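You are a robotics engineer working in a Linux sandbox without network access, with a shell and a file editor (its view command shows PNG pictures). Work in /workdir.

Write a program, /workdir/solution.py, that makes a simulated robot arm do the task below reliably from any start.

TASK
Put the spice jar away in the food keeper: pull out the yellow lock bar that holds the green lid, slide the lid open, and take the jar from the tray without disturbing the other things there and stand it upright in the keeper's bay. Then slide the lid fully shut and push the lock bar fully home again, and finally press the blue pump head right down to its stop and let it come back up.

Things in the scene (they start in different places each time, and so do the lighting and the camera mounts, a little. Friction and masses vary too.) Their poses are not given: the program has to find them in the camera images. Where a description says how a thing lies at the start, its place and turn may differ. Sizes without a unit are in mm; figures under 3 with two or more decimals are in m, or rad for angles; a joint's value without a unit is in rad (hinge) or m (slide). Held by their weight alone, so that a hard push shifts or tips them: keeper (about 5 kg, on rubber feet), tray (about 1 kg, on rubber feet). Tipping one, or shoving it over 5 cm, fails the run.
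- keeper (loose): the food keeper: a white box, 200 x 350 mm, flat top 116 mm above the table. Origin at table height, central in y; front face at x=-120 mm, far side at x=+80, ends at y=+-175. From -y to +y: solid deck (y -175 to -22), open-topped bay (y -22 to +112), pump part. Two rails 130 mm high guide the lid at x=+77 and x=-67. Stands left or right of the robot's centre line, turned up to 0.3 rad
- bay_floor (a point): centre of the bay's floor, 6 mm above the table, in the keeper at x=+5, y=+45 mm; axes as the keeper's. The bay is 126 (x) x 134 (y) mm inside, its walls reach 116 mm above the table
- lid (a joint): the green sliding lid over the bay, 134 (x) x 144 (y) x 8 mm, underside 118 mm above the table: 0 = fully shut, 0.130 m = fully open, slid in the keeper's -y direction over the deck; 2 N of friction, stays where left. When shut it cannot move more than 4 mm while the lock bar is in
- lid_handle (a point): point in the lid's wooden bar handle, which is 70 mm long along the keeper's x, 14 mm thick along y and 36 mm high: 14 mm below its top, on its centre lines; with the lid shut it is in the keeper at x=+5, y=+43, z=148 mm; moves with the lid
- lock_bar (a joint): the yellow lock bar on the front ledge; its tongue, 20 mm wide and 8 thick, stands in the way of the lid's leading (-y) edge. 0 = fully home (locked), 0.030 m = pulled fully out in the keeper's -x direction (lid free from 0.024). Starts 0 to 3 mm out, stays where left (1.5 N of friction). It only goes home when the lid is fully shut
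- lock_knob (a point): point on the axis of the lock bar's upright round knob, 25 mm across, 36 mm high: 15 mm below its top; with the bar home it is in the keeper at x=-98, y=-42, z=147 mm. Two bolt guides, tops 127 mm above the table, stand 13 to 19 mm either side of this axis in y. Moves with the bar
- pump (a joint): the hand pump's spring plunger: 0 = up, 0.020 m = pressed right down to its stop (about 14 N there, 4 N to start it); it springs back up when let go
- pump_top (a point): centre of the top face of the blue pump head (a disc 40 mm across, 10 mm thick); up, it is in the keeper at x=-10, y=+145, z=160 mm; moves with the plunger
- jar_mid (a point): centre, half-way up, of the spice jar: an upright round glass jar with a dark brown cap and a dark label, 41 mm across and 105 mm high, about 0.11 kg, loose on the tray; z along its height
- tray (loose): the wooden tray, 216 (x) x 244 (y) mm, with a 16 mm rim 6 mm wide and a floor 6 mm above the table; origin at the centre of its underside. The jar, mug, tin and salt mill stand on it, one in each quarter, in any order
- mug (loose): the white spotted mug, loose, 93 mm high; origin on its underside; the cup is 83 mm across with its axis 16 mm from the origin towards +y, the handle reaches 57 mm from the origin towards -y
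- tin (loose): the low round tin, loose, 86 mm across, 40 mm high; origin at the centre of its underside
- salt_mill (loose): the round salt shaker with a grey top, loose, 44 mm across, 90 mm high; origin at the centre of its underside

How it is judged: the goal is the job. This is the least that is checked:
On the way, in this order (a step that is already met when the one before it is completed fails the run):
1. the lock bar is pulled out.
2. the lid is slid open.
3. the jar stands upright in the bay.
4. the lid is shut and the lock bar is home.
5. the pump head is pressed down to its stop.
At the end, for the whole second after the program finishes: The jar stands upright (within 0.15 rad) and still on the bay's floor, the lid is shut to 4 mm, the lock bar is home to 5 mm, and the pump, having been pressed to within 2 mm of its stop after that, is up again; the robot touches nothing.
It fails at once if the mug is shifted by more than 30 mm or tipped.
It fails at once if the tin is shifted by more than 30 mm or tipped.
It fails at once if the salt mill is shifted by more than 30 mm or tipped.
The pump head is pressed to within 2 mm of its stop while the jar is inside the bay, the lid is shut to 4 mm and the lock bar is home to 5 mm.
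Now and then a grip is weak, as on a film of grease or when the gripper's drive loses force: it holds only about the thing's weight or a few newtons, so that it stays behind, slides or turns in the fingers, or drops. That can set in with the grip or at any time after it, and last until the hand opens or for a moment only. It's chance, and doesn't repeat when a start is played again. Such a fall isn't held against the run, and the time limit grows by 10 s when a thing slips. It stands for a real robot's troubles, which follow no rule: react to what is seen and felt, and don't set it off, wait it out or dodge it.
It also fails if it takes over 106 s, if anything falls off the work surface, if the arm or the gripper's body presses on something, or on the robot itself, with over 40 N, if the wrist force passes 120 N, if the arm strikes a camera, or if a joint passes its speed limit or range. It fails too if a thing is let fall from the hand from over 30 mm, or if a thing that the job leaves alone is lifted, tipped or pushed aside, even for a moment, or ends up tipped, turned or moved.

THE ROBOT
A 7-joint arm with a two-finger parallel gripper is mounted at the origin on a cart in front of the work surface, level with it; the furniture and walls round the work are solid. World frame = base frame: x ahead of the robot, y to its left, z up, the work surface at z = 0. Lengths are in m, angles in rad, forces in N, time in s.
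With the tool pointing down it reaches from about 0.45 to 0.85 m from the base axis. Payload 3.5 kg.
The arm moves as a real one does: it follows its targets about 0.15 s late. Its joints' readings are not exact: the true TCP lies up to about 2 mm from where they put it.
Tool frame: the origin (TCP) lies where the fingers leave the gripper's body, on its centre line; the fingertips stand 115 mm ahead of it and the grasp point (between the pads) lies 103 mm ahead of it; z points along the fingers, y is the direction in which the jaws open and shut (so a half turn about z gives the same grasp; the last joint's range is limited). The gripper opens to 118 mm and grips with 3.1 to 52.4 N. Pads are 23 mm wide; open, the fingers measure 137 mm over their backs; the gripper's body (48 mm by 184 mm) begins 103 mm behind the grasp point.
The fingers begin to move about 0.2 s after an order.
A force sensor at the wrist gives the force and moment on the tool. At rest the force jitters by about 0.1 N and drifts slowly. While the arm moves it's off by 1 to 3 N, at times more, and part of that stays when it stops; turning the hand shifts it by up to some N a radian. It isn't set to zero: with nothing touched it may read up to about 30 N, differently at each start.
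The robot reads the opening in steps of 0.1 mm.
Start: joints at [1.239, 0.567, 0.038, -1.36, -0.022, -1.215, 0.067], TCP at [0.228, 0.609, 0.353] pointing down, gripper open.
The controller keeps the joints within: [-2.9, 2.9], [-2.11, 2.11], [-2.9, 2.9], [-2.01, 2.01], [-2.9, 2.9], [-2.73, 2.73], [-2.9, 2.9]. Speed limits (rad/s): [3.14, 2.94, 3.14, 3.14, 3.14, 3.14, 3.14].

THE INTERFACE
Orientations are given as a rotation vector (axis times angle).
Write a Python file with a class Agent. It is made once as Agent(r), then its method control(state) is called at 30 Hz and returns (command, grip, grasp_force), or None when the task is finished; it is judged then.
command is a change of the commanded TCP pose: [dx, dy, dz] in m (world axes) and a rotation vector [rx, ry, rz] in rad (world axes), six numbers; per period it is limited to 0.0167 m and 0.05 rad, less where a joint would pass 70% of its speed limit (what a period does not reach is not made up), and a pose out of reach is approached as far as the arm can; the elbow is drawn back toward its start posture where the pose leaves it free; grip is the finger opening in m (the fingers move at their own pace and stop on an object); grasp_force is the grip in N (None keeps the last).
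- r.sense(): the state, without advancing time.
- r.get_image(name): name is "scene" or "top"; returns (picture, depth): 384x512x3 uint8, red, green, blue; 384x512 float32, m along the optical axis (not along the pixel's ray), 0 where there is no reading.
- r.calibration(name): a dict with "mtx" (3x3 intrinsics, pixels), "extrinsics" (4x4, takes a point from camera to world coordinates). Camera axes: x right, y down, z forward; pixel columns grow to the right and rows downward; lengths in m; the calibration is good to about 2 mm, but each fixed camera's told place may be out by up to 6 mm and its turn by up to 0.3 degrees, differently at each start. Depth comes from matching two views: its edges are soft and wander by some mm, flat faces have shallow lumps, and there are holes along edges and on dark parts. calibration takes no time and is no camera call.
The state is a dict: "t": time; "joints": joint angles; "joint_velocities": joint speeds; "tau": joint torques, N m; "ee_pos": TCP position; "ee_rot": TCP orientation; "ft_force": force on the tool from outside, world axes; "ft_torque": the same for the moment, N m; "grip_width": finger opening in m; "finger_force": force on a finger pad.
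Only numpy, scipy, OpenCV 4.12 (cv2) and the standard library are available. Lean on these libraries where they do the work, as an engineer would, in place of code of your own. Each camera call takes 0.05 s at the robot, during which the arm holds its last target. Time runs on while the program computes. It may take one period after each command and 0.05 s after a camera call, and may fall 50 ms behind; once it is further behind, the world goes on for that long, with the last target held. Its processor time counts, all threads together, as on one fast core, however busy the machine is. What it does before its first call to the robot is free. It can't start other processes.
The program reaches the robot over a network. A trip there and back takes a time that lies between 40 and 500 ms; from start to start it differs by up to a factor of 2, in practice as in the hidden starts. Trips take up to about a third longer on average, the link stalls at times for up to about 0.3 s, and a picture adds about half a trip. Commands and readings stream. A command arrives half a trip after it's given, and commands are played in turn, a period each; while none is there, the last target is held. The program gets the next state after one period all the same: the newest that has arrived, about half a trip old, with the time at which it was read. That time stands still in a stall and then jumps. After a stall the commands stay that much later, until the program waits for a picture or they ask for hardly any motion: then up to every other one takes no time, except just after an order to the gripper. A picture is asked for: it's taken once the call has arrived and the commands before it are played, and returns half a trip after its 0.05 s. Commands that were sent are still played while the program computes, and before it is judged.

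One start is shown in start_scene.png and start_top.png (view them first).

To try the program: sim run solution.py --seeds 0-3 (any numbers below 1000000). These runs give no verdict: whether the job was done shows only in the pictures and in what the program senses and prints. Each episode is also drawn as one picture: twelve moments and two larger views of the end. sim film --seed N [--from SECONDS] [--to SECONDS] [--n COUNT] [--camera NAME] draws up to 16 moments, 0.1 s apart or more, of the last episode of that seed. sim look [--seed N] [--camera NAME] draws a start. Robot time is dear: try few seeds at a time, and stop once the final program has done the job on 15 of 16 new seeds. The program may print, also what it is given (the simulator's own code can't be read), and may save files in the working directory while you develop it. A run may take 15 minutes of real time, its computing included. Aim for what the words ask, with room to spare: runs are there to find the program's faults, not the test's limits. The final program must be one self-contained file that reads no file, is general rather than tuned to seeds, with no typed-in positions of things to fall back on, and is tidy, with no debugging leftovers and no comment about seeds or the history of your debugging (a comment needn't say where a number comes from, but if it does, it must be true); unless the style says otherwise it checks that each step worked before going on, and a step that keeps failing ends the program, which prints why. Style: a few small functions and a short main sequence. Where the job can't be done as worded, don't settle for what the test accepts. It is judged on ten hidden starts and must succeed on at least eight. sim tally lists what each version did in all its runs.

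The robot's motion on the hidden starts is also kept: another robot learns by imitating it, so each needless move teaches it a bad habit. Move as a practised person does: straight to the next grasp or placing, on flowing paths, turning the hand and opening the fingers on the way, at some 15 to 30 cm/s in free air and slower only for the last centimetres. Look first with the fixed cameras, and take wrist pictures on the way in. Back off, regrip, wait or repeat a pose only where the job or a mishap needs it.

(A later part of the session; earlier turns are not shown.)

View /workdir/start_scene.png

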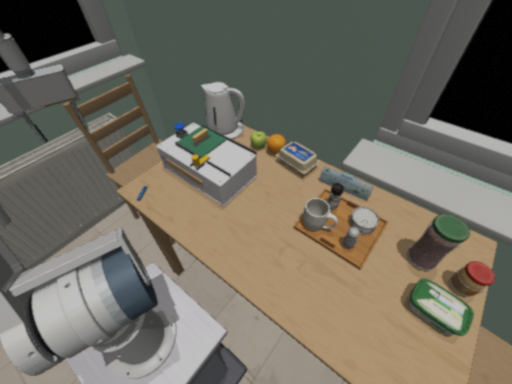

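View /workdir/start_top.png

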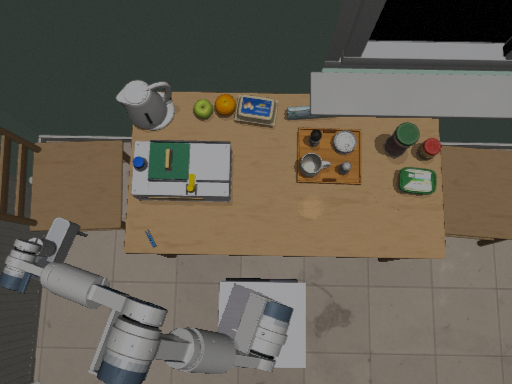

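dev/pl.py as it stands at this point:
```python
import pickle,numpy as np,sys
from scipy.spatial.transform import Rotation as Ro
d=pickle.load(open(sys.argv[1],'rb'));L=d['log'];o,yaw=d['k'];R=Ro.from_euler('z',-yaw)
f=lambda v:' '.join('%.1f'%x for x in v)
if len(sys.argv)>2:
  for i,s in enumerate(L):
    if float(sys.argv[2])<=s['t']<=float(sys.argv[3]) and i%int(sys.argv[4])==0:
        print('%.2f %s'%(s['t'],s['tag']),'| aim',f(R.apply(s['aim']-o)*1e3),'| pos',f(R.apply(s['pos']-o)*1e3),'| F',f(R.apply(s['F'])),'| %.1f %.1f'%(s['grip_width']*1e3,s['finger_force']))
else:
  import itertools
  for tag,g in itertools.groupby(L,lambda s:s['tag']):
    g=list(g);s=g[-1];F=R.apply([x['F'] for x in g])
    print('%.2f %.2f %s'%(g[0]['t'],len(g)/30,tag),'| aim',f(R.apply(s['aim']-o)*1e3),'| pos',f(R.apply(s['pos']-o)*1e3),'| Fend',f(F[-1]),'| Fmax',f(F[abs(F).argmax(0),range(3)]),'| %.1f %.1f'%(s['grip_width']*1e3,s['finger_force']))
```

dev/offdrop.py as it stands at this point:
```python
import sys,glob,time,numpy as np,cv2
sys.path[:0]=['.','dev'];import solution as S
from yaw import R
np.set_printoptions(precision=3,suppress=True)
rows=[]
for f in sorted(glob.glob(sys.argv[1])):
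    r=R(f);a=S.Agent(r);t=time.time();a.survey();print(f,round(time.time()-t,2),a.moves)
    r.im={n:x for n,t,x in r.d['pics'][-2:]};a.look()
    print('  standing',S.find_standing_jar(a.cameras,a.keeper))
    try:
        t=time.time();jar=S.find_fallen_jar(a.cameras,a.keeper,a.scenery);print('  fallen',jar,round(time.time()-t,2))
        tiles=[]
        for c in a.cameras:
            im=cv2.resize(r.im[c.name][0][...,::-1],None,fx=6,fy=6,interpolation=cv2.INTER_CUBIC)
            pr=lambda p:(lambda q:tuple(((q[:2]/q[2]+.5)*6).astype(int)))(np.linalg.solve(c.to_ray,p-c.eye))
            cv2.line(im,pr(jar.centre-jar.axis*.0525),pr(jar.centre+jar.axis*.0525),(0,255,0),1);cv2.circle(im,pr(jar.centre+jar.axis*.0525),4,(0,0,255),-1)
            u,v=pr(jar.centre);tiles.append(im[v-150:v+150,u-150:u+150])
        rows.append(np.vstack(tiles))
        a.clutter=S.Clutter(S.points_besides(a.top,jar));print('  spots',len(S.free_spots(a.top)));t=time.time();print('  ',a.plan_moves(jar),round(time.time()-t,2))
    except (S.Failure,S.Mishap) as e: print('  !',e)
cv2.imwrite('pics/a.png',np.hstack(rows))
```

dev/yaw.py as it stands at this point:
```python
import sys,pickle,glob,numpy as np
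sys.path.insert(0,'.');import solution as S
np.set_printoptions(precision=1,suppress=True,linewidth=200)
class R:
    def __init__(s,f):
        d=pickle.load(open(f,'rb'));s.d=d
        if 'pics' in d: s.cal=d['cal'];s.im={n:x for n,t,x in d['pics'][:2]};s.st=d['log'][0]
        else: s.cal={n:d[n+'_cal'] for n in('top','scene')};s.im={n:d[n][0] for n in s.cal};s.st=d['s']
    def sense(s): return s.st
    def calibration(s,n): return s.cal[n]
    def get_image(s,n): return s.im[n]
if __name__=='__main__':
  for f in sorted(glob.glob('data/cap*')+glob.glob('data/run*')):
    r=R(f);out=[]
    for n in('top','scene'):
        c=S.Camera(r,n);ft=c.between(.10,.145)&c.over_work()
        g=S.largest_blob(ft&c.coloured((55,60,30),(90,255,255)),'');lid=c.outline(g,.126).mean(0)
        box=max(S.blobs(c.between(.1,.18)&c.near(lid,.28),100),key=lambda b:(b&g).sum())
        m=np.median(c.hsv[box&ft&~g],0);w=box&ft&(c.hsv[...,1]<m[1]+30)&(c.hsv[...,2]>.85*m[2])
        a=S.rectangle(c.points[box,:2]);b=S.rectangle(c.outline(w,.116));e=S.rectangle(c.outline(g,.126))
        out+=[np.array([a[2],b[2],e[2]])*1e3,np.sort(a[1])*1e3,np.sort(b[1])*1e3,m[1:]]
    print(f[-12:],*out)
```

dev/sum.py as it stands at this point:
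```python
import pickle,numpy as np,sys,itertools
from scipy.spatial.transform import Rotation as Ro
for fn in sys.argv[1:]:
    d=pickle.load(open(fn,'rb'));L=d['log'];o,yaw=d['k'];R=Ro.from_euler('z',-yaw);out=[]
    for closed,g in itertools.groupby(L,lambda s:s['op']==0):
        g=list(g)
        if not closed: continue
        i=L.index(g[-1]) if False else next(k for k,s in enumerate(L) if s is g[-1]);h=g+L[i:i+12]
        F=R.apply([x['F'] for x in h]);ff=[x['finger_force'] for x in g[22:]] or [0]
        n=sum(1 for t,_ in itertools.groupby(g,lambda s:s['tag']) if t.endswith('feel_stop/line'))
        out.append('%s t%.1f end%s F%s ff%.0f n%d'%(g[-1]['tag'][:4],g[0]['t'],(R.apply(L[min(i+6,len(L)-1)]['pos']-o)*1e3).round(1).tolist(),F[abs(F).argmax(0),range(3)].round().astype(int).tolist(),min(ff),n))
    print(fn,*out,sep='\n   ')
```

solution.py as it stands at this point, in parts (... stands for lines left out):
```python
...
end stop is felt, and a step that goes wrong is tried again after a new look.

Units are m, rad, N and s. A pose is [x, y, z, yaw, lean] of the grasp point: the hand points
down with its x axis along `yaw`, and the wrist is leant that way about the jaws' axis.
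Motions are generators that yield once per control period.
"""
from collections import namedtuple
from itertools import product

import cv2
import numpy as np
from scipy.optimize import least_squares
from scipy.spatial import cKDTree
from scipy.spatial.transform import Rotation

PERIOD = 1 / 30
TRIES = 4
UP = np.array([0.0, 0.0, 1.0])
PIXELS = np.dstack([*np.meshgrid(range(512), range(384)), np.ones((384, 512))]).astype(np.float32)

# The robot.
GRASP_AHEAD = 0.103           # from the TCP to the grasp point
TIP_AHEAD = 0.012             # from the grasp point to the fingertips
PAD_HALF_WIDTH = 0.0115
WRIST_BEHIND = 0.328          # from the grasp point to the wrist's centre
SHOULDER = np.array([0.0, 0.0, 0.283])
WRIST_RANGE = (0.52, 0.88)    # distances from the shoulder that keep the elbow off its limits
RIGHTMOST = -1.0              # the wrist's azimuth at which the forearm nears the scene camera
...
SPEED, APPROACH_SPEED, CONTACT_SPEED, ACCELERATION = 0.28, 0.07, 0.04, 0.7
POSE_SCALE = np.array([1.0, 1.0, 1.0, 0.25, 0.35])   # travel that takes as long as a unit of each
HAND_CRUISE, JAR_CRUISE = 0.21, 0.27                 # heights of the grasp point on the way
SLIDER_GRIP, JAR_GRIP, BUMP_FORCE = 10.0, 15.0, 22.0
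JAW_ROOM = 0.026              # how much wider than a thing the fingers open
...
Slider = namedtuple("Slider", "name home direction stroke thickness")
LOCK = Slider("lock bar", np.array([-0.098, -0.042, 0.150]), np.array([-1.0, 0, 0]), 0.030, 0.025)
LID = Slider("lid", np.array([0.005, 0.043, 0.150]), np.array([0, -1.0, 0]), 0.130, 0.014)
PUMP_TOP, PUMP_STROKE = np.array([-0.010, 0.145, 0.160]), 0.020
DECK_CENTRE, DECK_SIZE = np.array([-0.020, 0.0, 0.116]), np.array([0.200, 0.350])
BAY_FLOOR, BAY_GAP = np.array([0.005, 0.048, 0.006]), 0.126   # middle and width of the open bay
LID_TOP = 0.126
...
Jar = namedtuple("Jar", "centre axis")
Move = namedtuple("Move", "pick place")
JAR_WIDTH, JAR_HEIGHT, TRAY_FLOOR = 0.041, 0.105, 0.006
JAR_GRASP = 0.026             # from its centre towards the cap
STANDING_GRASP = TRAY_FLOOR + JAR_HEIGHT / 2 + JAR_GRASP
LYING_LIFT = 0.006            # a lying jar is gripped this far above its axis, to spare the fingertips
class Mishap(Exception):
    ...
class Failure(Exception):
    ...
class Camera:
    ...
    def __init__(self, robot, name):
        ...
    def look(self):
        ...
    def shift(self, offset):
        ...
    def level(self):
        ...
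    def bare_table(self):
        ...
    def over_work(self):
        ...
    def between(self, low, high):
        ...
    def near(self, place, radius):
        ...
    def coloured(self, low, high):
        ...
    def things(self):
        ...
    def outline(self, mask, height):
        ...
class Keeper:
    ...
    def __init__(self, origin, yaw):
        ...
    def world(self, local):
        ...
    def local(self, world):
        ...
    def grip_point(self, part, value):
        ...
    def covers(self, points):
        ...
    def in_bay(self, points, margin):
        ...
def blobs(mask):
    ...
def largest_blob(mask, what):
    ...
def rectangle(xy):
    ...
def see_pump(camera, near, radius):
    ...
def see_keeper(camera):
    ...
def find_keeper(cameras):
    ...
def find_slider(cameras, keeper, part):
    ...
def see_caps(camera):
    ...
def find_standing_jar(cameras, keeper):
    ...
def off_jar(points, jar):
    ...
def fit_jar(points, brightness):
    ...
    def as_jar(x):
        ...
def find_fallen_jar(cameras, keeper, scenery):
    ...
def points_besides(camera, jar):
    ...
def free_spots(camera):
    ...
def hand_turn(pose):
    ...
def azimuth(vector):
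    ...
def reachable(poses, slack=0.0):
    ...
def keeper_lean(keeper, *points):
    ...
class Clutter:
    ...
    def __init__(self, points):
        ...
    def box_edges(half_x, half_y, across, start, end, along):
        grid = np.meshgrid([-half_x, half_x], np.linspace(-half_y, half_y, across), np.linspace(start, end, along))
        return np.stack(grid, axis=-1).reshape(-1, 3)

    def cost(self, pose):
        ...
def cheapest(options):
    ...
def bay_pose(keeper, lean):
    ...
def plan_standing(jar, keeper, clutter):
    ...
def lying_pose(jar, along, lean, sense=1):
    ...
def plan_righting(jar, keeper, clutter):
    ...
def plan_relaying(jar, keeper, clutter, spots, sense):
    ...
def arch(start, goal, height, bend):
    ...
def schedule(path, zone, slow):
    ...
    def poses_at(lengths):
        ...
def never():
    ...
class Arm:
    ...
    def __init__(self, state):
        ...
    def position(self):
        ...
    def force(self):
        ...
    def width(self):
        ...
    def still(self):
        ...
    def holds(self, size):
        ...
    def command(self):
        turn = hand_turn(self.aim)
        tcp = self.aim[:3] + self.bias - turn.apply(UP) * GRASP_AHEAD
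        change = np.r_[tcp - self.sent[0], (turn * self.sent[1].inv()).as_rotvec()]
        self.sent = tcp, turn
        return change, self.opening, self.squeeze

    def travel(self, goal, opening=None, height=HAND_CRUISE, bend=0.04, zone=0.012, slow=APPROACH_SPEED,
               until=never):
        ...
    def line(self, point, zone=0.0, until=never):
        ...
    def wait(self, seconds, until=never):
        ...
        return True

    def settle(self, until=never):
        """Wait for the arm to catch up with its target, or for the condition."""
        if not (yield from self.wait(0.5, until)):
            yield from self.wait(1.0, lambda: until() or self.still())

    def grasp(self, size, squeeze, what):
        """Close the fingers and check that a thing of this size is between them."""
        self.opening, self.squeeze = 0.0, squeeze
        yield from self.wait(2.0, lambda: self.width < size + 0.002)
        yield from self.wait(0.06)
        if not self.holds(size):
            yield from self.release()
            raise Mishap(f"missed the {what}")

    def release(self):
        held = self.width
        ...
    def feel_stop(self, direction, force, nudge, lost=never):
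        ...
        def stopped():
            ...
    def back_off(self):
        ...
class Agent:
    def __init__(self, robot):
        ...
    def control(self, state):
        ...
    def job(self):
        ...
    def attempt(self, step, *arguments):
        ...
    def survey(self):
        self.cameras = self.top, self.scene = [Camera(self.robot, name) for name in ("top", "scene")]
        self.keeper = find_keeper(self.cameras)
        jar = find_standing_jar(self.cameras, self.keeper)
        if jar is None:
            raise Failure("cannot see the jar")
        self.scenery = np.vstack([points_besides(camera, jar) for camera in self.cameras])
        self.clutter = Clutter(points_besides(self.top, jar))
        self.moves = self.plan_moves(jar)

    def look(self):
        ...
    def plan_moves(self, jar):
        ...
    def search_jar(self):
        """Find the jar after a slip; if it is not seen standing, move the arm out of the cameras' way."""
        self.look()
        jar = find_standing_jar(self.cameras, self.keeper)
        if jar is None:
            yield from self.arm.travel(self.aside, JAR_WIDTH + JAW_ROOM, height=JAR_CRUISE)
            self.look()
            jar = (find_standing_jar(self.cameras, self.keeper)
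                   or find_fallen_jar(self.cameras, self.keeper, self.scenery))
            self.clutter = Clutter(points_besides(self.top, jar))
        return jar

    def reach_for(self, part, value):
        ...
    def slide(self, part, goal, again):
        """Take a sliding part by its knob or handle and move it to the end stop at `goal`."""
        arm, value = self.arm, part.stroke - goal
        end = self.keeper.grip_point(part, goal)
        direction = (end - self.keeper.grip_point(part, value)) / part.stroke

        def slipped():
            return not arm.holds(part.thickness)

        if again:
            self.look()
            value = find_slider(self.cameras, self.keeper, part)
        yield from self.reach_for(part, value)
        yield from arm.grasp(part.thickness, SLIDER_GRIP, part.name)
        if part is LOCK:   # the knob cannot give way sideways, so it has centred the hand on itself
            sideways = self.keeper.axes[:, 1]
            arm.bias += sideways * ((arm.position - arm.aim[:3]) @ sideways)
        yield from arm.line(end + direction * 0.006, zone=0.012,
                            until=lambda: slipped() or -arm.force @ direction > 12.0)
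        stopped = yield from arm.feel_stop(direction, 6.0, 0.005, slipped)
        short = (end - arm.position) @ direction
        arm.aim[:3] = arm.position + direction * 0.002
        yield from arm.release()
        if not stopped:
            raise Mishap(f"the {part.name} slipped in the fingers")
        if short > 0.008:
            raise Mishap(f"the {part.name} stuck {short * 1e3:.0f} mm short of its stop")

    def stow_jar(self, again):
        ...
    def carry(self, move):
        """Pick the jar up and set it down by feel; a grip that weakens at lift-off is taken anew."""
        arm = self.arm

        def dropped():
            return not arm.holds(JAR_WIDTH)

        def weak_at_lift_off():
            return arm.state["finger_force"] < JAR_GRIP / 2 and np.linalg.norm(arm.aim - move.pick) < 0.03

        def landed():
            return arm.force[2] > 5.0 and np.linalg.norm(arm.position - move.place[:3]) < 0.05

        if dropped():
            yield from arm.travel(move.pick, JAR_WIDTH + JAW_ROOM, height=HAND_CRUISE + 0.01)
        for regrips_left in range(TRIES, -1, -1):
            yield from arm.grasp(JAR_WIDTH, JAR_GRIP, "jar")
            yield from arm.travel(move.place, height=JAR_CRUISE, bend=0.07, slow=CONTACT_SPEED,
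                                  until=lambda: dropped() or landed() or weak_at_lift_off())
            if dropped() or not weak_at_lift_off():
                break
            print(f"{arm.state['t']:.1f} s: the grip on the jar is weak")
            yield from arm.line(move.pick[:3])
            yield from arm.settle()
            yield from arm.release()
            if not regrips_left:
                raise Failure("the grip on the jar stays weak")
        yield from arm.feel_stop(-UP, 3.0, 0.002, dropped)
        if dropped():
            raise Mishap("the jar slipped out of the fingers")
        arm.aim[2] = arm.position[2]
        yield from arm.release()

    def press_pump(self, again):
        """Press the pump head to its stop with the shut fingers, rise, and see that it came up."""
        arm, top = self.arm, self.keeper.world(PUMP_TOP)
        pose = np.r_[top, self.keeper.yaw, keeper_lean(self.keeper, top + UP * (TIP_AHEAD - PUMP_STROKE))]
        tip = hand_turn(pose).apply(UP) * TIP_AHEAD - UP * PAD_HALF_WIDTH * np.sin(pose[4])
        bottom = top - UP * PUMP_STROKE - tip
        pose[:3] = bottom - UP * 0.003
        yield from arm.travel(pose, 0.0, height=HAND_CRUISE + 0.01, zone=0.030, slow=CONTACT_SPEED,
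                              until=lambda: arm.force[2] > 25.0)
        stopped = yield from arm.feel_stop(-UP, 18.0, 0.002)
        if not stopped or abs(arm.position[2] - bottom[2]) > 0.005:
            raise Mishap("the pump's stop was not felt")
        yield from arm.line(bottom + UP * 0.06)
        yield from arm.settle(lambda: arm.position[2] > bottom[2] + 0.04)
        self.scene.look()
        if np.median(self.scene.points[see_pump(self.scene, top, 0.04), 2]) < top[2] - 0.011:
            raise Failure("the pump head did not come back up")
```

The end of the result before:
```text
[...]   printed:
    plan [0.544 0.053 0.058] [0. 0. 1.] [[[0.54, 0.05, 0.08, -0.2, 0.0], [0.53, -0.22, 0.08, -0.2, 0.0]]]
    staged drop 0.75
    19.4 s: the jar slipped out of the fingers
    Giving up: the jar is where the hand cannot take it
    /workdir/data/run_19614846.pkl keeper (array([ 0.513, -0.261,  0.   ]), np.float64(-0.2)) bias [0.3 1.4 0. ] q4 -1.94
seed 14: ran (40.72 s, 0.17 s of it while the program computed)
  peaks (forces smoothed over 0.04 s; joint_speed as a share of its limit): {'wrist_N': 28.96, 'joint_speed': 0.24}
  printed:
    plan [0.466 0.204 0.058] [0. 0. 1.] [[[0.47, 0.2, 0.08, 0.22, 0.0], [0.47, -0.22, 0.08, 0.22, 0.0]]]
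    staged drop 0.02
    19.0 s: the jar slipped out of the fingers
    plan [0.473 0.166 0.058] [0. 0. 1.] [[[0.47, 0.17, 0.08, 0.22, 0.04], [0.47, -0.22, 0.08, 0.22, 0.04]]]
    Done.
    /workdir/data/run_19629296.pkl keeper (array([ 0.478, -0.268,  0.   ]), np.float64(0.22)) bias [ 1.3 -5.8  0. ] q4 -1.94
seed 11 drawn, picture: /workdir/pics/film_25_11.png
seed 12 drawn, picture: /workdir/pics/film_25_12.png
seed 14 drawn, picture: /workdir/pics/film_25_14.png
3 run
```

```bash
cd /workdir; sim film --seed 11 --from 24 --to 50 --n 16; python3 dev/pl.py data/run_19663400.pkl | sed -n '11,45p'; python3 dev/offdrop.py data/run_19614846.pkl
```

View /workdir/pics/film_25_11.png

View /workdir/pics/a.png

```text
picture: /workdir/pics/part_0_11.png
9.87 3.33 stow_jar/carry/travel | aim 232.2 -593.6 84.5 | pos 235.4 -596.0 123.1 | Fend -1.2 -1.0 0.0 | Fmax -2.0 -2.3 -2.2 | 67.0 0.0
13.11 0.67 stow_jar/carry/grasp/wait | aim 232.2 -593.6 84.5 | pos 232.7 -593.5 85.0 | Fend -1.4 1.7 9.3 | Fmax -1.4 1.7 9.3 | 40.4 15.0
13.86 3.37 stow_jar/carry/travel | aim 6.7 43.3 227.7 | pos 41.1 -55.6 272.5 | Fend 0.5 -1.0 0.3 | Fmax -3.3 3.7 27.6 | 46.9 0.0
17.22 0.13 back_off/line | aim 6.7 43.3 230.0 | pos 28.2 -18.2 269.8 | Fend -1.0 -0.0 2.9 | Fmax -1.0 -0.6 2.9 | 54.5 0.0
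17.37 1.53 back_off/settle/wait | aim 6.7 43.3 230.0 | pos 6.9 43.5 230.8 | Fend -0.3 0.5 1.1 | Fmax -1.2 2.2 2.8 | 0.4 0.0
18.90 2.53 stow_jar/search_jar/travel | aim -306.0 231.8 249.5 | pos -290.3 222.0 266.2 | Fend -0.4 -0.5 -0.1 | Fmax 2.4 2.1 1.9 | 67.0 0.0
22.13 4.40 stow_jar/carry/travel | aim 15.1 51.1 33.4 | pos 17.0 50.0 66.0 | Fend 1.2 -0.9 -1.2 | Fmax -1.9 2.1 2.1 | 67.0 0.0
27.62 0.63 stow_jar/carry/grasp/wait | aim 15.1 51.1 33.4 | pos 15.1 50.7 32.8 | Fend -2.2 0.2 16.2 | Fmax -2.2 -1.3 16.2 | 41.5 14.4
28.29 0.17 stow_jar/carry/travel | aim 15.1 51.1 43.2 | pos 15.4 50.8 32.8 | Fend -1.7 0.1 15.4 | Fmax -1.9 -0.3 15.4 | 41.5 14.4
28.41 0.27 stow_jar/carry/line | aim 15.1 51.1 33.4 | pos 15.0 50.7 33.6 | Fend -0.5 0.5 -0.8 | Fmax -0.7 0.8 -0.8 | 40.7 2.4
28.69 1.57 stow_jar/carry/settle/wait | aim 15.1 51.1 33.4 | pos 15.6 51.5 33.8 | Fend -2.9 0.5 25.6 | Fmax -4.2 -1.1 30.8 | 40.4 15.0
30.29 0.50 stow_jar/carry/release/wait | aim 15.1 51.1 33.4 | pos 15.4 51.1 33.1 | Fend 0.3 0.7 -1.3 | Fmax -3.0 0.7 25.8 | 43.1 0.0
30.76 0.70 stow_jar/carry/grasp/wait | aim 15.1 51.1 33.4 | pos 15.0 51.0 34.0 | Fend -0.2 0.5 -0.6 | Fmax -0.7 0.6 -1.1 | 40.4 15.0
31.48 3.47 stow_jar/carry/travel | aim 213.4 -178.8 26.5 | pos 215.7 -179.2 63.6 | Fend 0.4 1.5 0.6 | Fmax -2.8 7.4 -4.4 | 40.4 15.0
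34.95 0.43 stow_jar/carry/feel_stop/settle/wait | aim 213.4 -178.8 26.5 | pos 213.6 -178.6 28.9 | Fend 1.1 0.2 1.5 | Fmax 1.5 1.3 2.4 | 40.4 15.0
35.38 0.63 stow_jar/carry/release/wait | aim 213.4 -178.8 28.6 | pos 213.4 -178.4 27.8 | Fend 0.7 -0.1 -1.5 | Fmax -2.6 -1.2 28.1 | 43.1 0.0
36.02 3.20 stow_jar/carry/travel | aim 212.6 -152.8 26.5 | pos 217.0 -154.1 89.3 | Fend 0.2 1.6 -0.0 | Fmax 2.2 -2.8 1.9 | 67.0 0.0
39.23 0.77 stow_jar/carry/grasp/wait | aim 212.6 -152.8 26.5 | pos 212.4 -152.9 27.8 | Fend -0.6 0.2 1.9 | Fmax -1.0 0.7 1.9 | 40.3 15.0
39.98 4.90 stow_jar/carry/travel | aim 5.0 48.0 85.2 | pos 5.1 49.4 103.7 | Fend 1.7 0.5 -0.7 | Fmax 1.9 -2.0 7.3 | 40.3 15.0
44.88 1.40 stow_jar/carry/feel_stop/settle/wait | aim 5.0 48.0 85.2 | pos 3.9 47.2 89.8 | Fend 4.4 1.8 26.9 | Fmax 5.3 2.1 27.7 | 39.7 15.0
46.29 0.50 stow_jar/carry/release/wait | aim 5.0 48.0 89.7 | pos 3.5 46.9 89.3 | Fend 2.5 1.6 6.9 | Fmax 4.7 2.4 27.6 | 40.0 4.4
46.79 2.30 stow_jar/reach_for/travel | aim 5.0 -87.0 150.0 | pos 4.3 -75.7 194.3 | Fend -1.3 0.5 -0.7 | Fmax 1.4 3.4 1.4 | 40.0 0.0
49.08 0.60 slide/grasp/wait | aim 5.0 -87.0 150.0 | pos 4.9 -87.2 150.7 | Fend -0.5 0.2 -0.1 | Fmax -0.8 0.6 -0.3 | 14.8 0.3
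50.08 1.17 slide/line | aim 5.0 49.0 150.0 | pos 4.7 34.0 149.4 | Fend -6.6 -1.6 14.9 | Fmax -9.2 -6.0 18.3 | 14.0 10.0
51.24 0.37 slide/feel_stop/settle/wait | aim 5.0 49.0 150.0 | pos 4.5 43.2 149.4 | Fend -3.7 -8.5 16.3 | Fmax -6.4 -8.5 16.3 | 14.1 10.0
51.61 0.43 slide/release/wait | aim 4.5 45.2 149.4 | pos 4.5 43.3 149.3 | Fend -0.2 -3.2 2.8 | Fmax -4.6 -12.2 16.6 | 14.4 1.7
52.04 1.67 slide/reach_for/travel | aim -128.0 -42.0 150.0 | pos -120.1 -36.5 195.0 | Fend 0.1 -0.3 -0.0 | Fmax -2.0 1.7 -2.7 | 51.0 0.0
53.58 0.80 slide/grasp/wait | aim -128.0 -42.0 150.0 | pos -128.2 -42.1 150.6 | Fend 3.0 -6.6 7.1 | Fmax 3.0 -6.6 7.1 | 24.7 10.0
54.50 0.70 slide/line | aim -92.0 -42.0 150.0 | pos -124.9 -42.1 150.2 | Fend -1.5 -3.9 14.9 | Fmax 3.5 -6.6 18.2 | 24.7 10.0
55.17 0.47 slide/feel_stop/settle/wait | aim -92.0 -42.0 150.0 | pos -98.8 -41.9 149.7 | Fend 0.0 -3.9 17.0 | Fmax -1.4 -4.6 18.3 | 24.7 10.0
55.67 0.20 slide/feel_stop/line | aim -87.0 -42.0 150.0 | pos -97.8 -41.9 149.8 | Fend -1.2 -3.5 15.7 | Fmax -1.2 -4.1 16.9 | 24.7 10.0
55.84 0.30 slide/feel_stop/settle/wait | aim -87.0 -42.0 150.0 | pos -96.5 -42.0 149.5 | Fend -12.5 0.8 12.1 | Fmax -12.5 -3.7 15.7 | 24.7 10.0
56.17 0.43 slide/release/wait | aim -94.3 -42.0 149.4 | pos -96.3 -41.9 148.9 | Fend 0.7 -0.4 0.9 | Fmax -12.5 1.3 12.4 | 25.0 0.9
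56.60 2.40 press_pump/travel | aim -10.0 145.0 149.0 | pos -9.7 147.8 162.4 | Fend -1.1 2.6 9.0 | Fmax 2.2 2.6 9.0 | 0.4 4.3
59.01 0.53 press_pump/feel_stop/settle/wait | aim -10.0 145.0 149.0 | pos -9.7 147.8 153.0 | Fend -2.4 1.4 13.6 | Fmax -2.4 1.9 13.7 | 0.4 6.6
data/run_19614846.pkl 0.11 [Move(pick=array([ 0.544,  0.053,  0.084, -0.199,  0.   ]), place=array([ 0.527, -0.215,  0.084, -0.199,  0.   ]))]
  standing None
  fallen Jar(centre=array([ 0.503, -0.208,  0.028]), axis=array([0.061, 0.998, 0.002])) 0.08
  spots 107
  ! the jar is where the hand cannot take it
```

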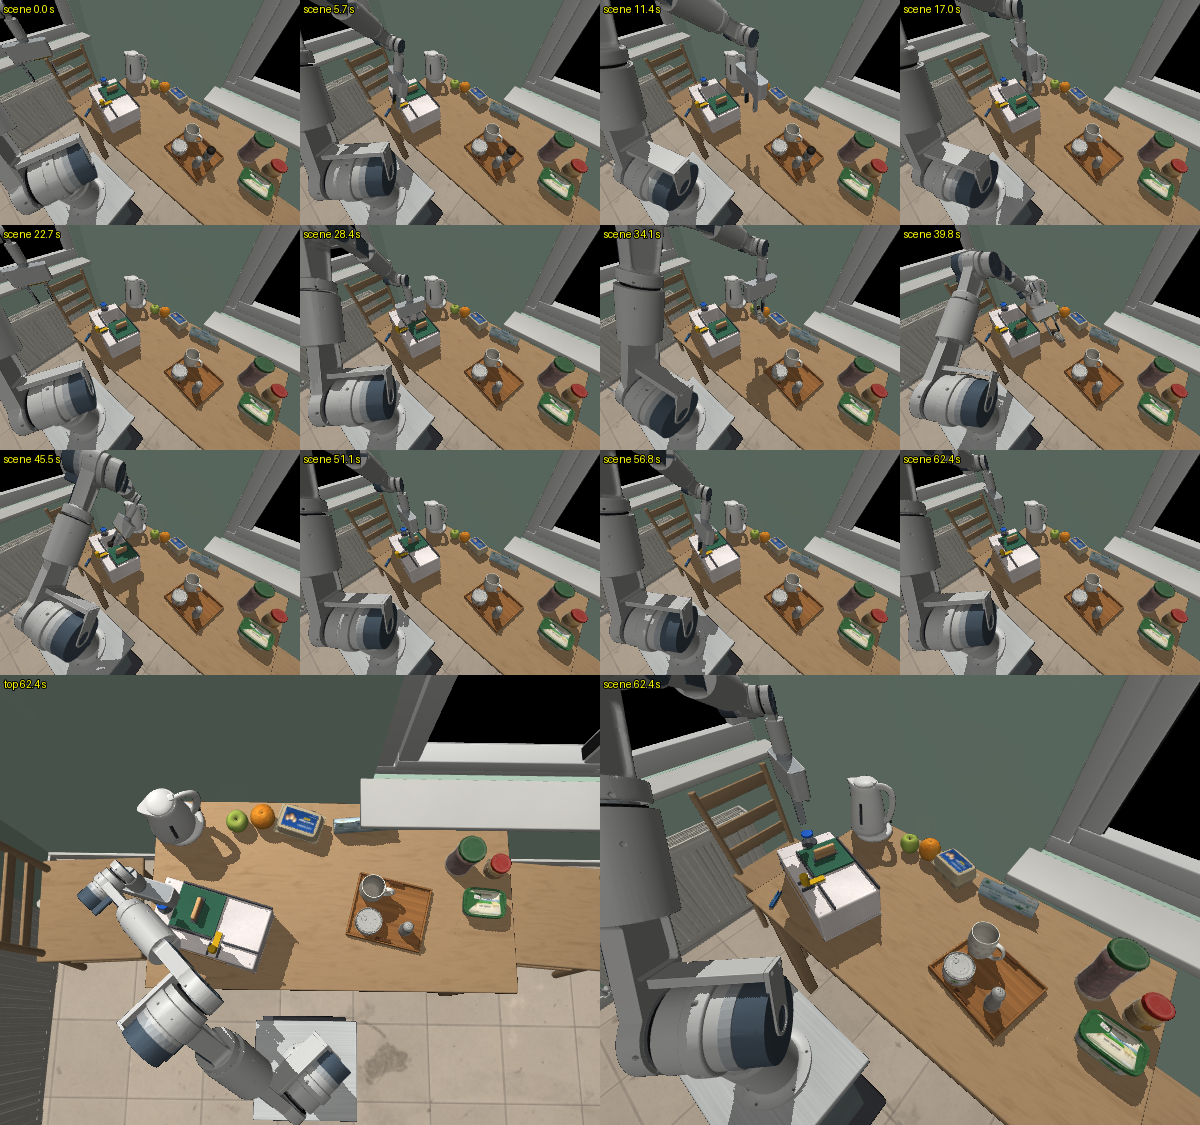

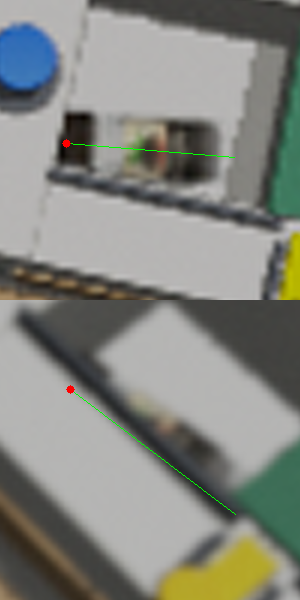

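```bash
cd /workdir; python3 - <<'E'
s=open('solution.py').read()
def rep(a,b):
    global s
    assert s.count(a)==1,a
    s=s.replace(a,b)
rep('''        turn = hand_turn(self.aim)
        tcp = self.aim[:3] + self.bias - turn.apply(UP) * GRASP_AHEAD
        change = np.r_[tcp - self.sent[0], (turn * self.sent[1].inv()).as_rotvec()]
        self.sent = tcp, turn
''','''        """The step towards the aim; what is too far for one period is made up in the next."""
        turn = hand_turn(self.aim)
        step = self.aim[:3] + self.bias - turn.apply(UP) * GRASP_AHEAD - self.sent[0]
        step *= LONGEST_STEP / max(np.linalg.norm(step), LONGEST_STEP)
        change = np.r_[step, (turn * self.sent[1].inv()).as_rotvec()]
        self.sent = self.sent[0] + step, turn
''')
rep("PERIOD = 1 / 30\n","PERIOD, LONGEST_STEP = 1 / 30, 0.014\n")
rep('''    def grasp(self, size, squeeze, what):
        """Close the fingers and check that a thing of this size is between them."""
        self.opening, self.squeeze = 0.0, squeeze
        yield from self.wait(2.0, lambda: self.width < size + 0.002)
        yield from self.wait(0.06)
''','''    def grasp(self, size, squeeze, what, rigid_along=0 * UP):
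        """Close the fingers and check that a thing of this size is between them.

        Along a direction in which the thing cannot give way, it draws the hand to its true place.
        """
        self.opening, self.squeeze = 0.0, squeeze
        for _ in chain(self.wait(2.0, lambda: self.width < size + 0.002), self.wait(0.06)):
            yield
            if self.state["finger_force"] > 1.0:
                self.bias += rigid_along * ((self.position - self.aim[:3]) @ rigid_along)
''')
rep("import product","import chain, product")
a=s.index("        yield from arm.grasp(part.thickness");b=s.index("        yield from arm.release()\n        if not stopped")
s=s[:a]+'''        yield from arm.grasp(part.thickness, SLIDER_GRIP, part.name, self.keeper.axes[:, 1] * (part is LOCK))
        past = 0.010 if direction[0] > 0.5 else 0.006   # the arm lags most when it pushes outwards
        yield from arm.line(end + direction * past, zone=past + 0.006,
                            until=lambda: slipped() or -arm.force @ direction > 12.0)
        stopped = yield from arm.feel_stop(direction, 6.0, 0.005, slipped)
        short = (end - arm.position) @ direction
        if stopped:
            arm.aim[:3] = arm.position + direction * 0.002
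'''+s[b:]
a=s.index("        for regrips_left");b=s.index("    def press_pump")
s=s[:a]+'''        for _ in range(TRIES):
            yield from arm.grasp(JAR_WIDTH, JAR_GRIP, "jar")
            yield from arm.travel(move.place, height=JAR_CRUISE, bend=0.07, slow=CONTACT_SPEED,
                                  until=lambda: dropped() or landed() or weak_at_lift_off())
            if dropped() or not weak_at_lift_off():
                break
            print(f"{arm.state['t']:.1f} s: the grip on the jar is weak")
            yield from arm.line(move.pick[:3])
            yield from arm.release()
        else:
            raise Failure("the grip on the jar stays weak")
        yield from arm.feel_stop(-UP, 3.0, 0.002, lambda: dropped() or landed())
        if dropped():
            raise Mishap("the jar slipped out of the fingers")
        yield from arm.release()

'''+s[b:]
rep('''            self.clutter = Clutter(points_besides(self.top, jar))
        return jar''','''            points = points_besides(self.top, jar)
            self.clutter = Clutter(points[~self.keeper.in_bay(points, 0.0)])
        return jar''')
open('solution.py','w').write(s)
E
cat > dev/room.py <<'E'
import sys,glob,numpy as np,cv2
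sys.path[:0]=['.','dev'];import solution as S
from yaw import R
tiles=[]
for f in sorted(glob.glob('data/cap*')+glob.glob('drops/*')+glob.glob('old/run_18[34]*')):
    r=R(f);a=S.Agent(r);a.survey();P=a.moves[0].pick;c=a.clutter
    H=P[:3]+S.hand_turn(P).apply(c.hand);d=c.tree.query(H)[0];print(f[-12:],P.round(2),round(a.keeper.yaw,2),round(d.min()*1e3,1),[len(S.see_caps(x)) for x in a.cameras])
    im=np.zeros((300,300,3),np.uint8);px=lambda p:(int(150-(p[1]-P[1])*1e3),int(150-(p[0]-P[0])*1e3))
    D=c.tree.data;D=D[np.argsort(D[:,2])];col=cv2.applyColorMap(np.clip(D[:,2]/.13*255,0,255).astype(np.uint8),cv2.COLORMAP_TURBO)[:,0]
    for p,k in zip(D,col):
        if abs(p[:2]-P[:2]).max()<.15: cv2.circle(im,px(p),2,k.tolist(),-1)
    for p in H[:48]: cv2.circle(im,px(p),1,(255,255,255),-1)
    cv2.circle(im,(150,150),20,(255,255,255));tiles.append(im)
cv2.imwrite('pics/a.png',np.vstack([np.hstack(tiles[i:i+6]) for i in(0,6,12)]))
r=R('data/run_19614846.pkl');a=S.Agent(r);a.survey();r.im={n:x for n,t,x in r.d['pics'][-2:]};a.look();jar=S.find_fallen_jar(a.cameras,a.keeper,a.scenery);p=S.points_besides(a.top,jar);a.clutter=S.Clutter(p[~a.keeper.in_bay(p,0)]);print(a.plan_moves(jar))
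E
python3 dev/room.py
```

View /workdir/pics/a.png

```text
17137657.pkl [0.4 0.2 0.1 0.2 0.2] 0.05 22.6 [1, 1]
17137999.pkl [ 0.6  0.1  0.1 -0.1  0.1] 0.27 24.1 [1, 1]
17138568.pkl [ 0.6 -0.3  0.1 -0.2  0. ] -0.25 31.0 [1, 1]
17139136.pkl [ 0.5 -0.3  0.1 -0.7  0. ] -0.3 21.7 [1, 1]
17152543.pkl [ 0.6  0.2  0.1 -0.1  0. ] -0.13 46.8 [1, 1]
17152596.pkl [ 0.5 -0.1  0.1 -0.2  0. ] -0.25 35.1 [1, 1]
18859034.pkl [ 0.5 -0.2  0.1 -0.2  0. ] -0.22 39.3 [1, 1]
18860587.pkl [ 0.5 -0.3  0.1 -0.3  0. ] -0.29 22.6 [1, 1]
18860954.pkl [ 0.5  0.1  0.1 -0.1  0. ] -0.15 43.1 [1, 1]
18868823.pkl [ 0.5  0.1  0.1 -0.2  0. ] -0.2 45.6 [1, 1]
18908374.pkl [0.5 0.2 0.1 0.2 0. ] 0.22 28.0 [1, 1]
18922429.pkl [ 0.5 -0.4  0.1 -0.3  0. ] -0.28 23.4 [1, 1]
18365951.pkl [ 0.5 -0.1  0.1 -0.3  0. ] -0.26 34.7 [1, 1]
18388889.pkl [ 0.5 -0.2  0.1 -0.1  0. ] -0.08 23.9 [1, 1]
18396850.pkl [ 0.4 -0.3  0.1  0.2  0. ] 0.17 29.9 [1, 1]
18400057.pkl [ 0.6  0.2  0.1 -0.1  0. ] -0.13 46.5 [1, 1]
18406254.pkl [ 0.6  0.2  0.1 -0.9  0. ] -0.16 24.7 [1, 1]
18462578.pkl [0.5 0.1 0.1 0.2 0.2] 0.16 32.3 [1, 1]
[Move(pick=array([ 0.5, -0.2,  0. , -1.6,  0. ]), place=array([ 0.5,  0.3,  0. , -0.9, -0. ])), Move(pick=array([ 0.4,  0.3,  0. , -0.9, -0.9]), place=array([ 0.5, -0.2,  0.1, -0.2,  0.7]))]
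```

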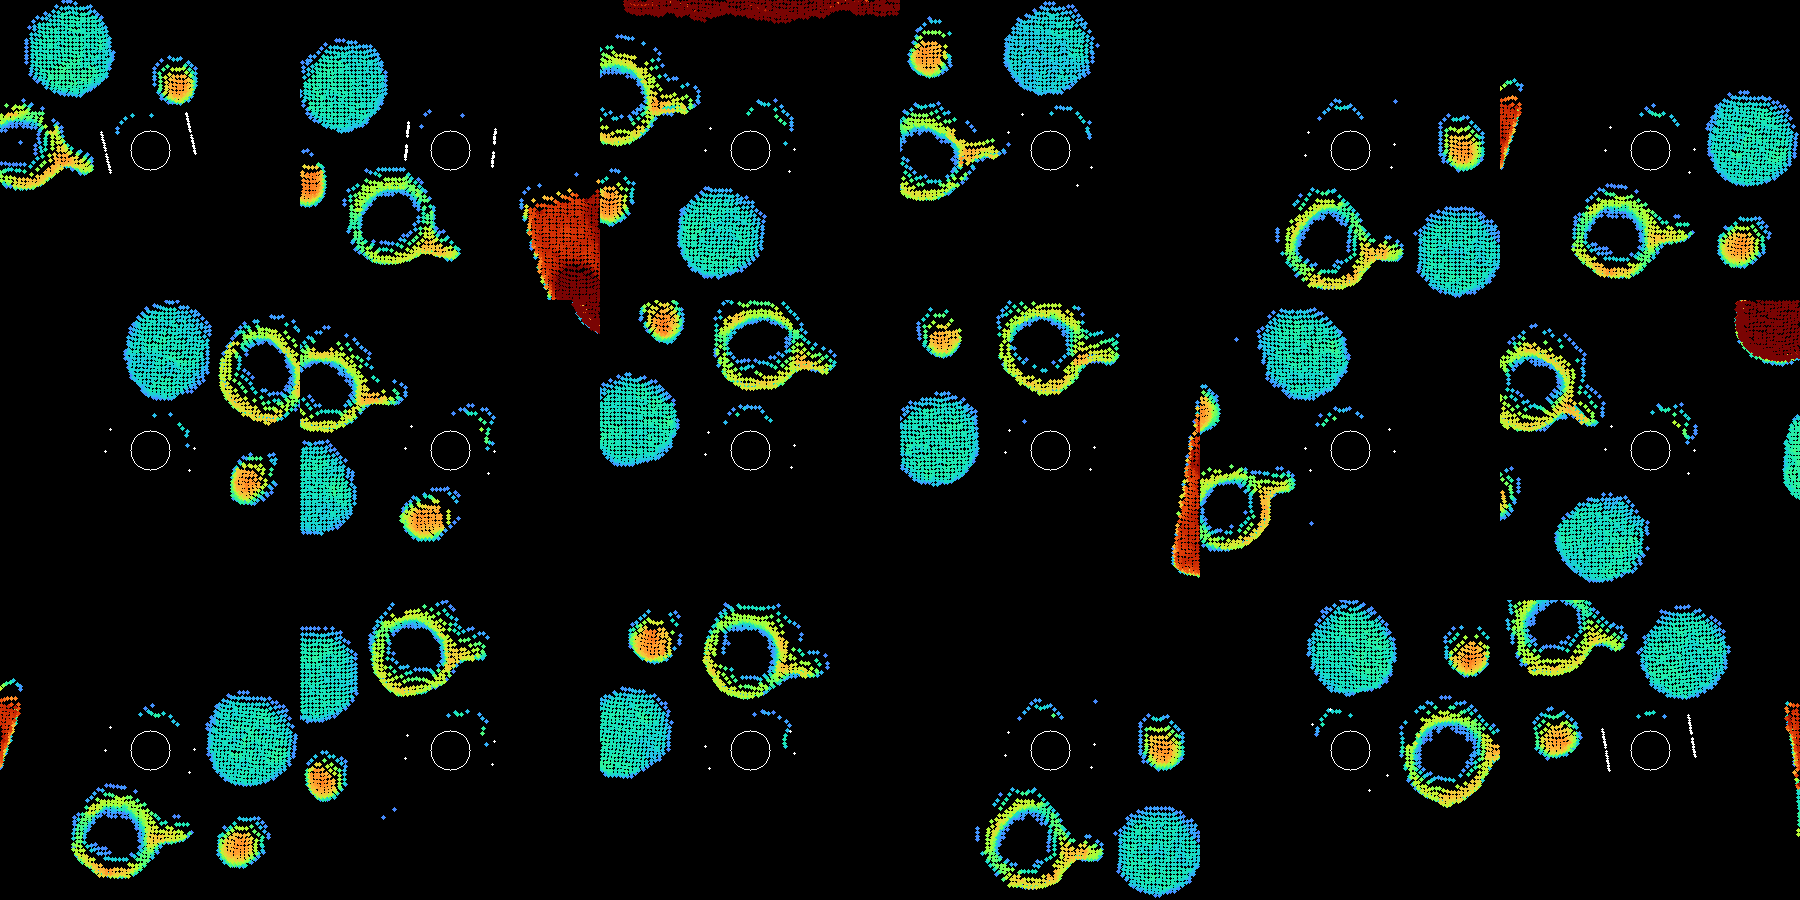

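```bash
cd /workdir; python3 - <<'E'
s=open('solution.py').read()
s=s.replace("np.meshgrid([-half_x, half_x], np","np.meshgrid([-half_x, 0, half_x], np").replace("box_edges","box")
open('solution.py','w').write(s)
E
mv data/run_* old/; cat solution.py dev/wrap.txt > dev/run.py; sim run dev/run.py --seeds 20-25 | grep -v drawn; python3 dev/sum.py data/run_*
```

```text
seed 20: ran (44.53 s, 0.66 s of it while the program computed)
  peaks (forces smoothed over 0.04 s; joint_speed as a share of its limit): {'wrist_N': 28.26, 'joint_speed': 0.21}
  printed:
    plan [0.658 0.218 0.058] [0. 0. 1.] [[[0.66, 0.22, 0.08, 0.01, 0.08], [0.45, -0.19, 0.08, 0.01, 0.08]]]
    14.5 s: the lid slipped in the fingers
    Done.
    /workdir/data/run_19877409.pkl keeper (array([ 0.441, -0.236,  0.   ]), np.float64(0.01)) bias [-0.   1.8  0. ] q4 -1.93
seed 21: ran (34.64 s, 0.23 s of it while the program computed)
  peaks (forces smoothed over 0.04 s; joint_speed as a share of its limit): {'wrist_N': 22.37, 'joint_speed': 0.31}
  printed:
    plan [ 0.452 -0.266  0.058] [0. 0. 1.] [[[0.45, -0.27, 0.08, 0.27, 0.0], [0.61, 0.2, 0.08, -0.25, 0.0]]]
    Done.
    /workdir/data/run_19861648.pkl keeper (array([0.598, 0.152, 0.   ]), np.float64(-0.25)) bias [0.9 3.4 0. ] q4 -1.92
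seed 22: ran (48.66 s, 0.29 s of it while the program computed)
  peaks (forces smoothed over 0.04 s; joint_speed as a share of its limit): {'wrist_N': 28.69, 'joint_speed': 0.27}
  printed:
    plan [0.393 0.165 0.058] [0. 0. 1.] [[[0.39, 0.17, 0.08, -0.61, 0.44], [0.54, -0.17, 0.08, 0.09, 0.44]]]
    34.7 s: cannot see the pump head
    38.3 s: cannot see the pump head
    42.1 s: cannot see the pump head
    45.8 s: cannot see the pump head
    Giving up: cannot see the pump head, after 4 tries
    /workdir/data/run_19884807.pkl keeper (array([ 0.538, -0.218,  0.   ]), np.float64(0.09)) bias [-0.1  1.1  0. ] q4 -1.9
seed 23: ran (35.39 s, 0.2 s of it while the program computed)
  peaks (forces smoothed over 0.04 s; joint_speed as a share of its limit): {'wrist_N': 27.39, 'joint_speed': 0.25}
  printed:
    plan [ 0.539 -0.193  0.058] [0. 0. 1.] [[[0.54, -0.19, 0.08, -0.23, 0.0], [0.57, 0.31, 0.08, -0.23, 0.0]]]
    Done.
    /workdir/data/run_19864007.pkl keeper (array([0.557, 0.263, 0.   ]), np.float64(-0.23)) bias [1.6 6.7 0. ] q4 -1.9
seed 24: ran (37.68 s, 0.24 s of it while the program computed)
  peaks (forces smoothed over 0.04 s; joint_speed as a share of its limit): {'wrist_N': 32.84, 'joint_speed': 0.21}
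  printed:
    plan [0.532 0.259 0.058] [0. 0. 1.] [[[0.53, 0.26, 0.08, 0.53, 0.0], [0.48, -0.23, 0.08, 0.0, 0.0]]]
    Done.
    /workdir/data/run_19927758.pkl keeper (array([ 0.476, -0.277,  0.   ]), np.float64(0.0)) bias [ 0.  -4.9  0. ] q4 -1.92
seed 25: ran (34.98 s, 0.24 s of it while the program computed)
  peaks (forces smoothed over 0.04 s; joint_speed as a share of its limit): {'wrist_N': 28.18, 'joint_speed': 0.19}
  printed:
    plan [ 0.474 -0.292  0.058] [0. 0. 1.] [[[0.47, -0.29, 0.08, -0.09, 0.0], [0.56, 0.2, 0.08, -0.09, 0.0]]]
    Done.
    /workdir/data/run_19930383.pkl keeper (array([0.547, 0.149, 0.   ]), np.float64(-0.09)) bias [0.4 4.6 0. ] q4 -1.9
6 run
data/run_19861648.pkl
   slid t3.9 end[-128.4, -41.7, 149.3] F[13, 14, 22] ff10 n0
   slid t7.8 end[6.0, -87.1, 149.5] F[-9, 13, 18] ff10 n0
   stow t13.6 end[5.6, 48.3, 85.9] F[2, 2, 7] ff0 n0
   slid t20.9 end[5.7, 43.3, 149.5] F[-9, -8, 21] ff10 n1
   slid t26.3 end[-94.7, -42.1, 148.7] F[-13, -8, 20] ff10 n0
    t29.2 end[-13.5, 147.2, 192.7] F[11, -5, 22] ff0 n1
data/run_19864007.pkl
   slid t3.6 end[-126.9, -41.4, 149.5] F[17, 21, 23] ff10 n0
   slid t7.5 end[6.0, -86.7, 149.6] F[-6, 15, 19] ff0 n0
   stow t13.4 end[5.7, 48.0, 85.7] F[-4, -2, 21] ff0 n1
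   slid t21.5 end[5.7, 43.6, 149.7] F[-10, 13, 21] ff10 n1
   slid t27.1 end[-94.6, -42.1, 148.8] F[-15, -5, 22] ff10 n0
    t29.9 end[-13.2, 146.9, 200.1] F[12, -5, 20] ff0 n1
data/run_19877409.pkl
   slid t5.2 end[-128.1, -42.0, 149.1] F[9, 12, 19] ff4 n0
   slid t9.5 end[5.5, -89.4, 145.4] F[8, 20, 21] ff10 n1
   slid t17.8 end[5.9, -86.4, 149.5] F[-7, 7, 18] ff10 n0
   stow t23.2 end[5.3, 47.9, 85.8] F[-2, -2, 6] ff15 n0
   slid t30.3 end[4.6, 44.3, 147.9] F[-6, -17, 20] ff10 n0
   slid t35.5 end[-96.7, -41.7, 149.4] F[-14, 16, 19] ff0 n1
    t39.1 end[-9.5, 148.6, 195.4] F[4, -10, 22] ff0 n0
data/run_19884807.pkl
   slid t4.7 end[-126.7, -42.0, 149.1] F[15, 6, 18] ff0 n0
   slid t9.2 end[6.3, -87.0, 147.7] F[6, 20, 18] ff10 n1
   stow t16.6 end[4.5, 47.4, 84.9] F[2, 2, 15] ff15 n1
   slid t24.3 end[5.2, 44.3, 147.9] F[-3, -12, 17] ff10 n0
   slid t28.9 end[-97.2, -41.9, 148.2] F[-10, 12, 20] ff10 n0
    t31.7 end[-9.8, 145.0, 231.0] F[8, -6, 30] ff0 n0
data/run_19927758.pkl
   slid t5.1 end[-125.7, -42.6, 149.1] F[18, -20, 19] ff10 n0
   slid t9.1 end[6.1, -89.8, 146.8] F[7, 20, 20] ff10 n1
   stow t17.6 end[5.4, 48.6, 83.2] F[3, 2, 13] ff15 n1
   slid t25.3 end[5.3, 43.2, 148.6] F[5, -12, 19] ff10 n0
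   slid t30.0 end[-97.6, -42.1, 149.0] F[-9, 11, 20] ff10 n0
    t32.9 end[-11.0, 149.2, 195.5] F[-6, -9, 34] ff0 n0
data/run_19930383.pkl
   slid t3.8 end[-128.5, -41.9, 149.2] F[11, 19, 22] ff10 n0
   slid t7.5 end[7.1, -86.7, 149.6] F[-7, 17, 21] ff10 n0
   stow t13.2 end[4.8, 47.6, 83.8] F[-2, 3, 16] ff15 n1
   slid t21.1 end[4.8, 44.0, 149.5] F[-8, -18, 22] ff10 n2
   slid t27.1 end[-95.8, -41.9, 148.9] F[-13, 8, 21] ff10 n0
    t29.8 end[-11.5, 144.1, 195.3] F[9, -6, 27] ff0 n1
```

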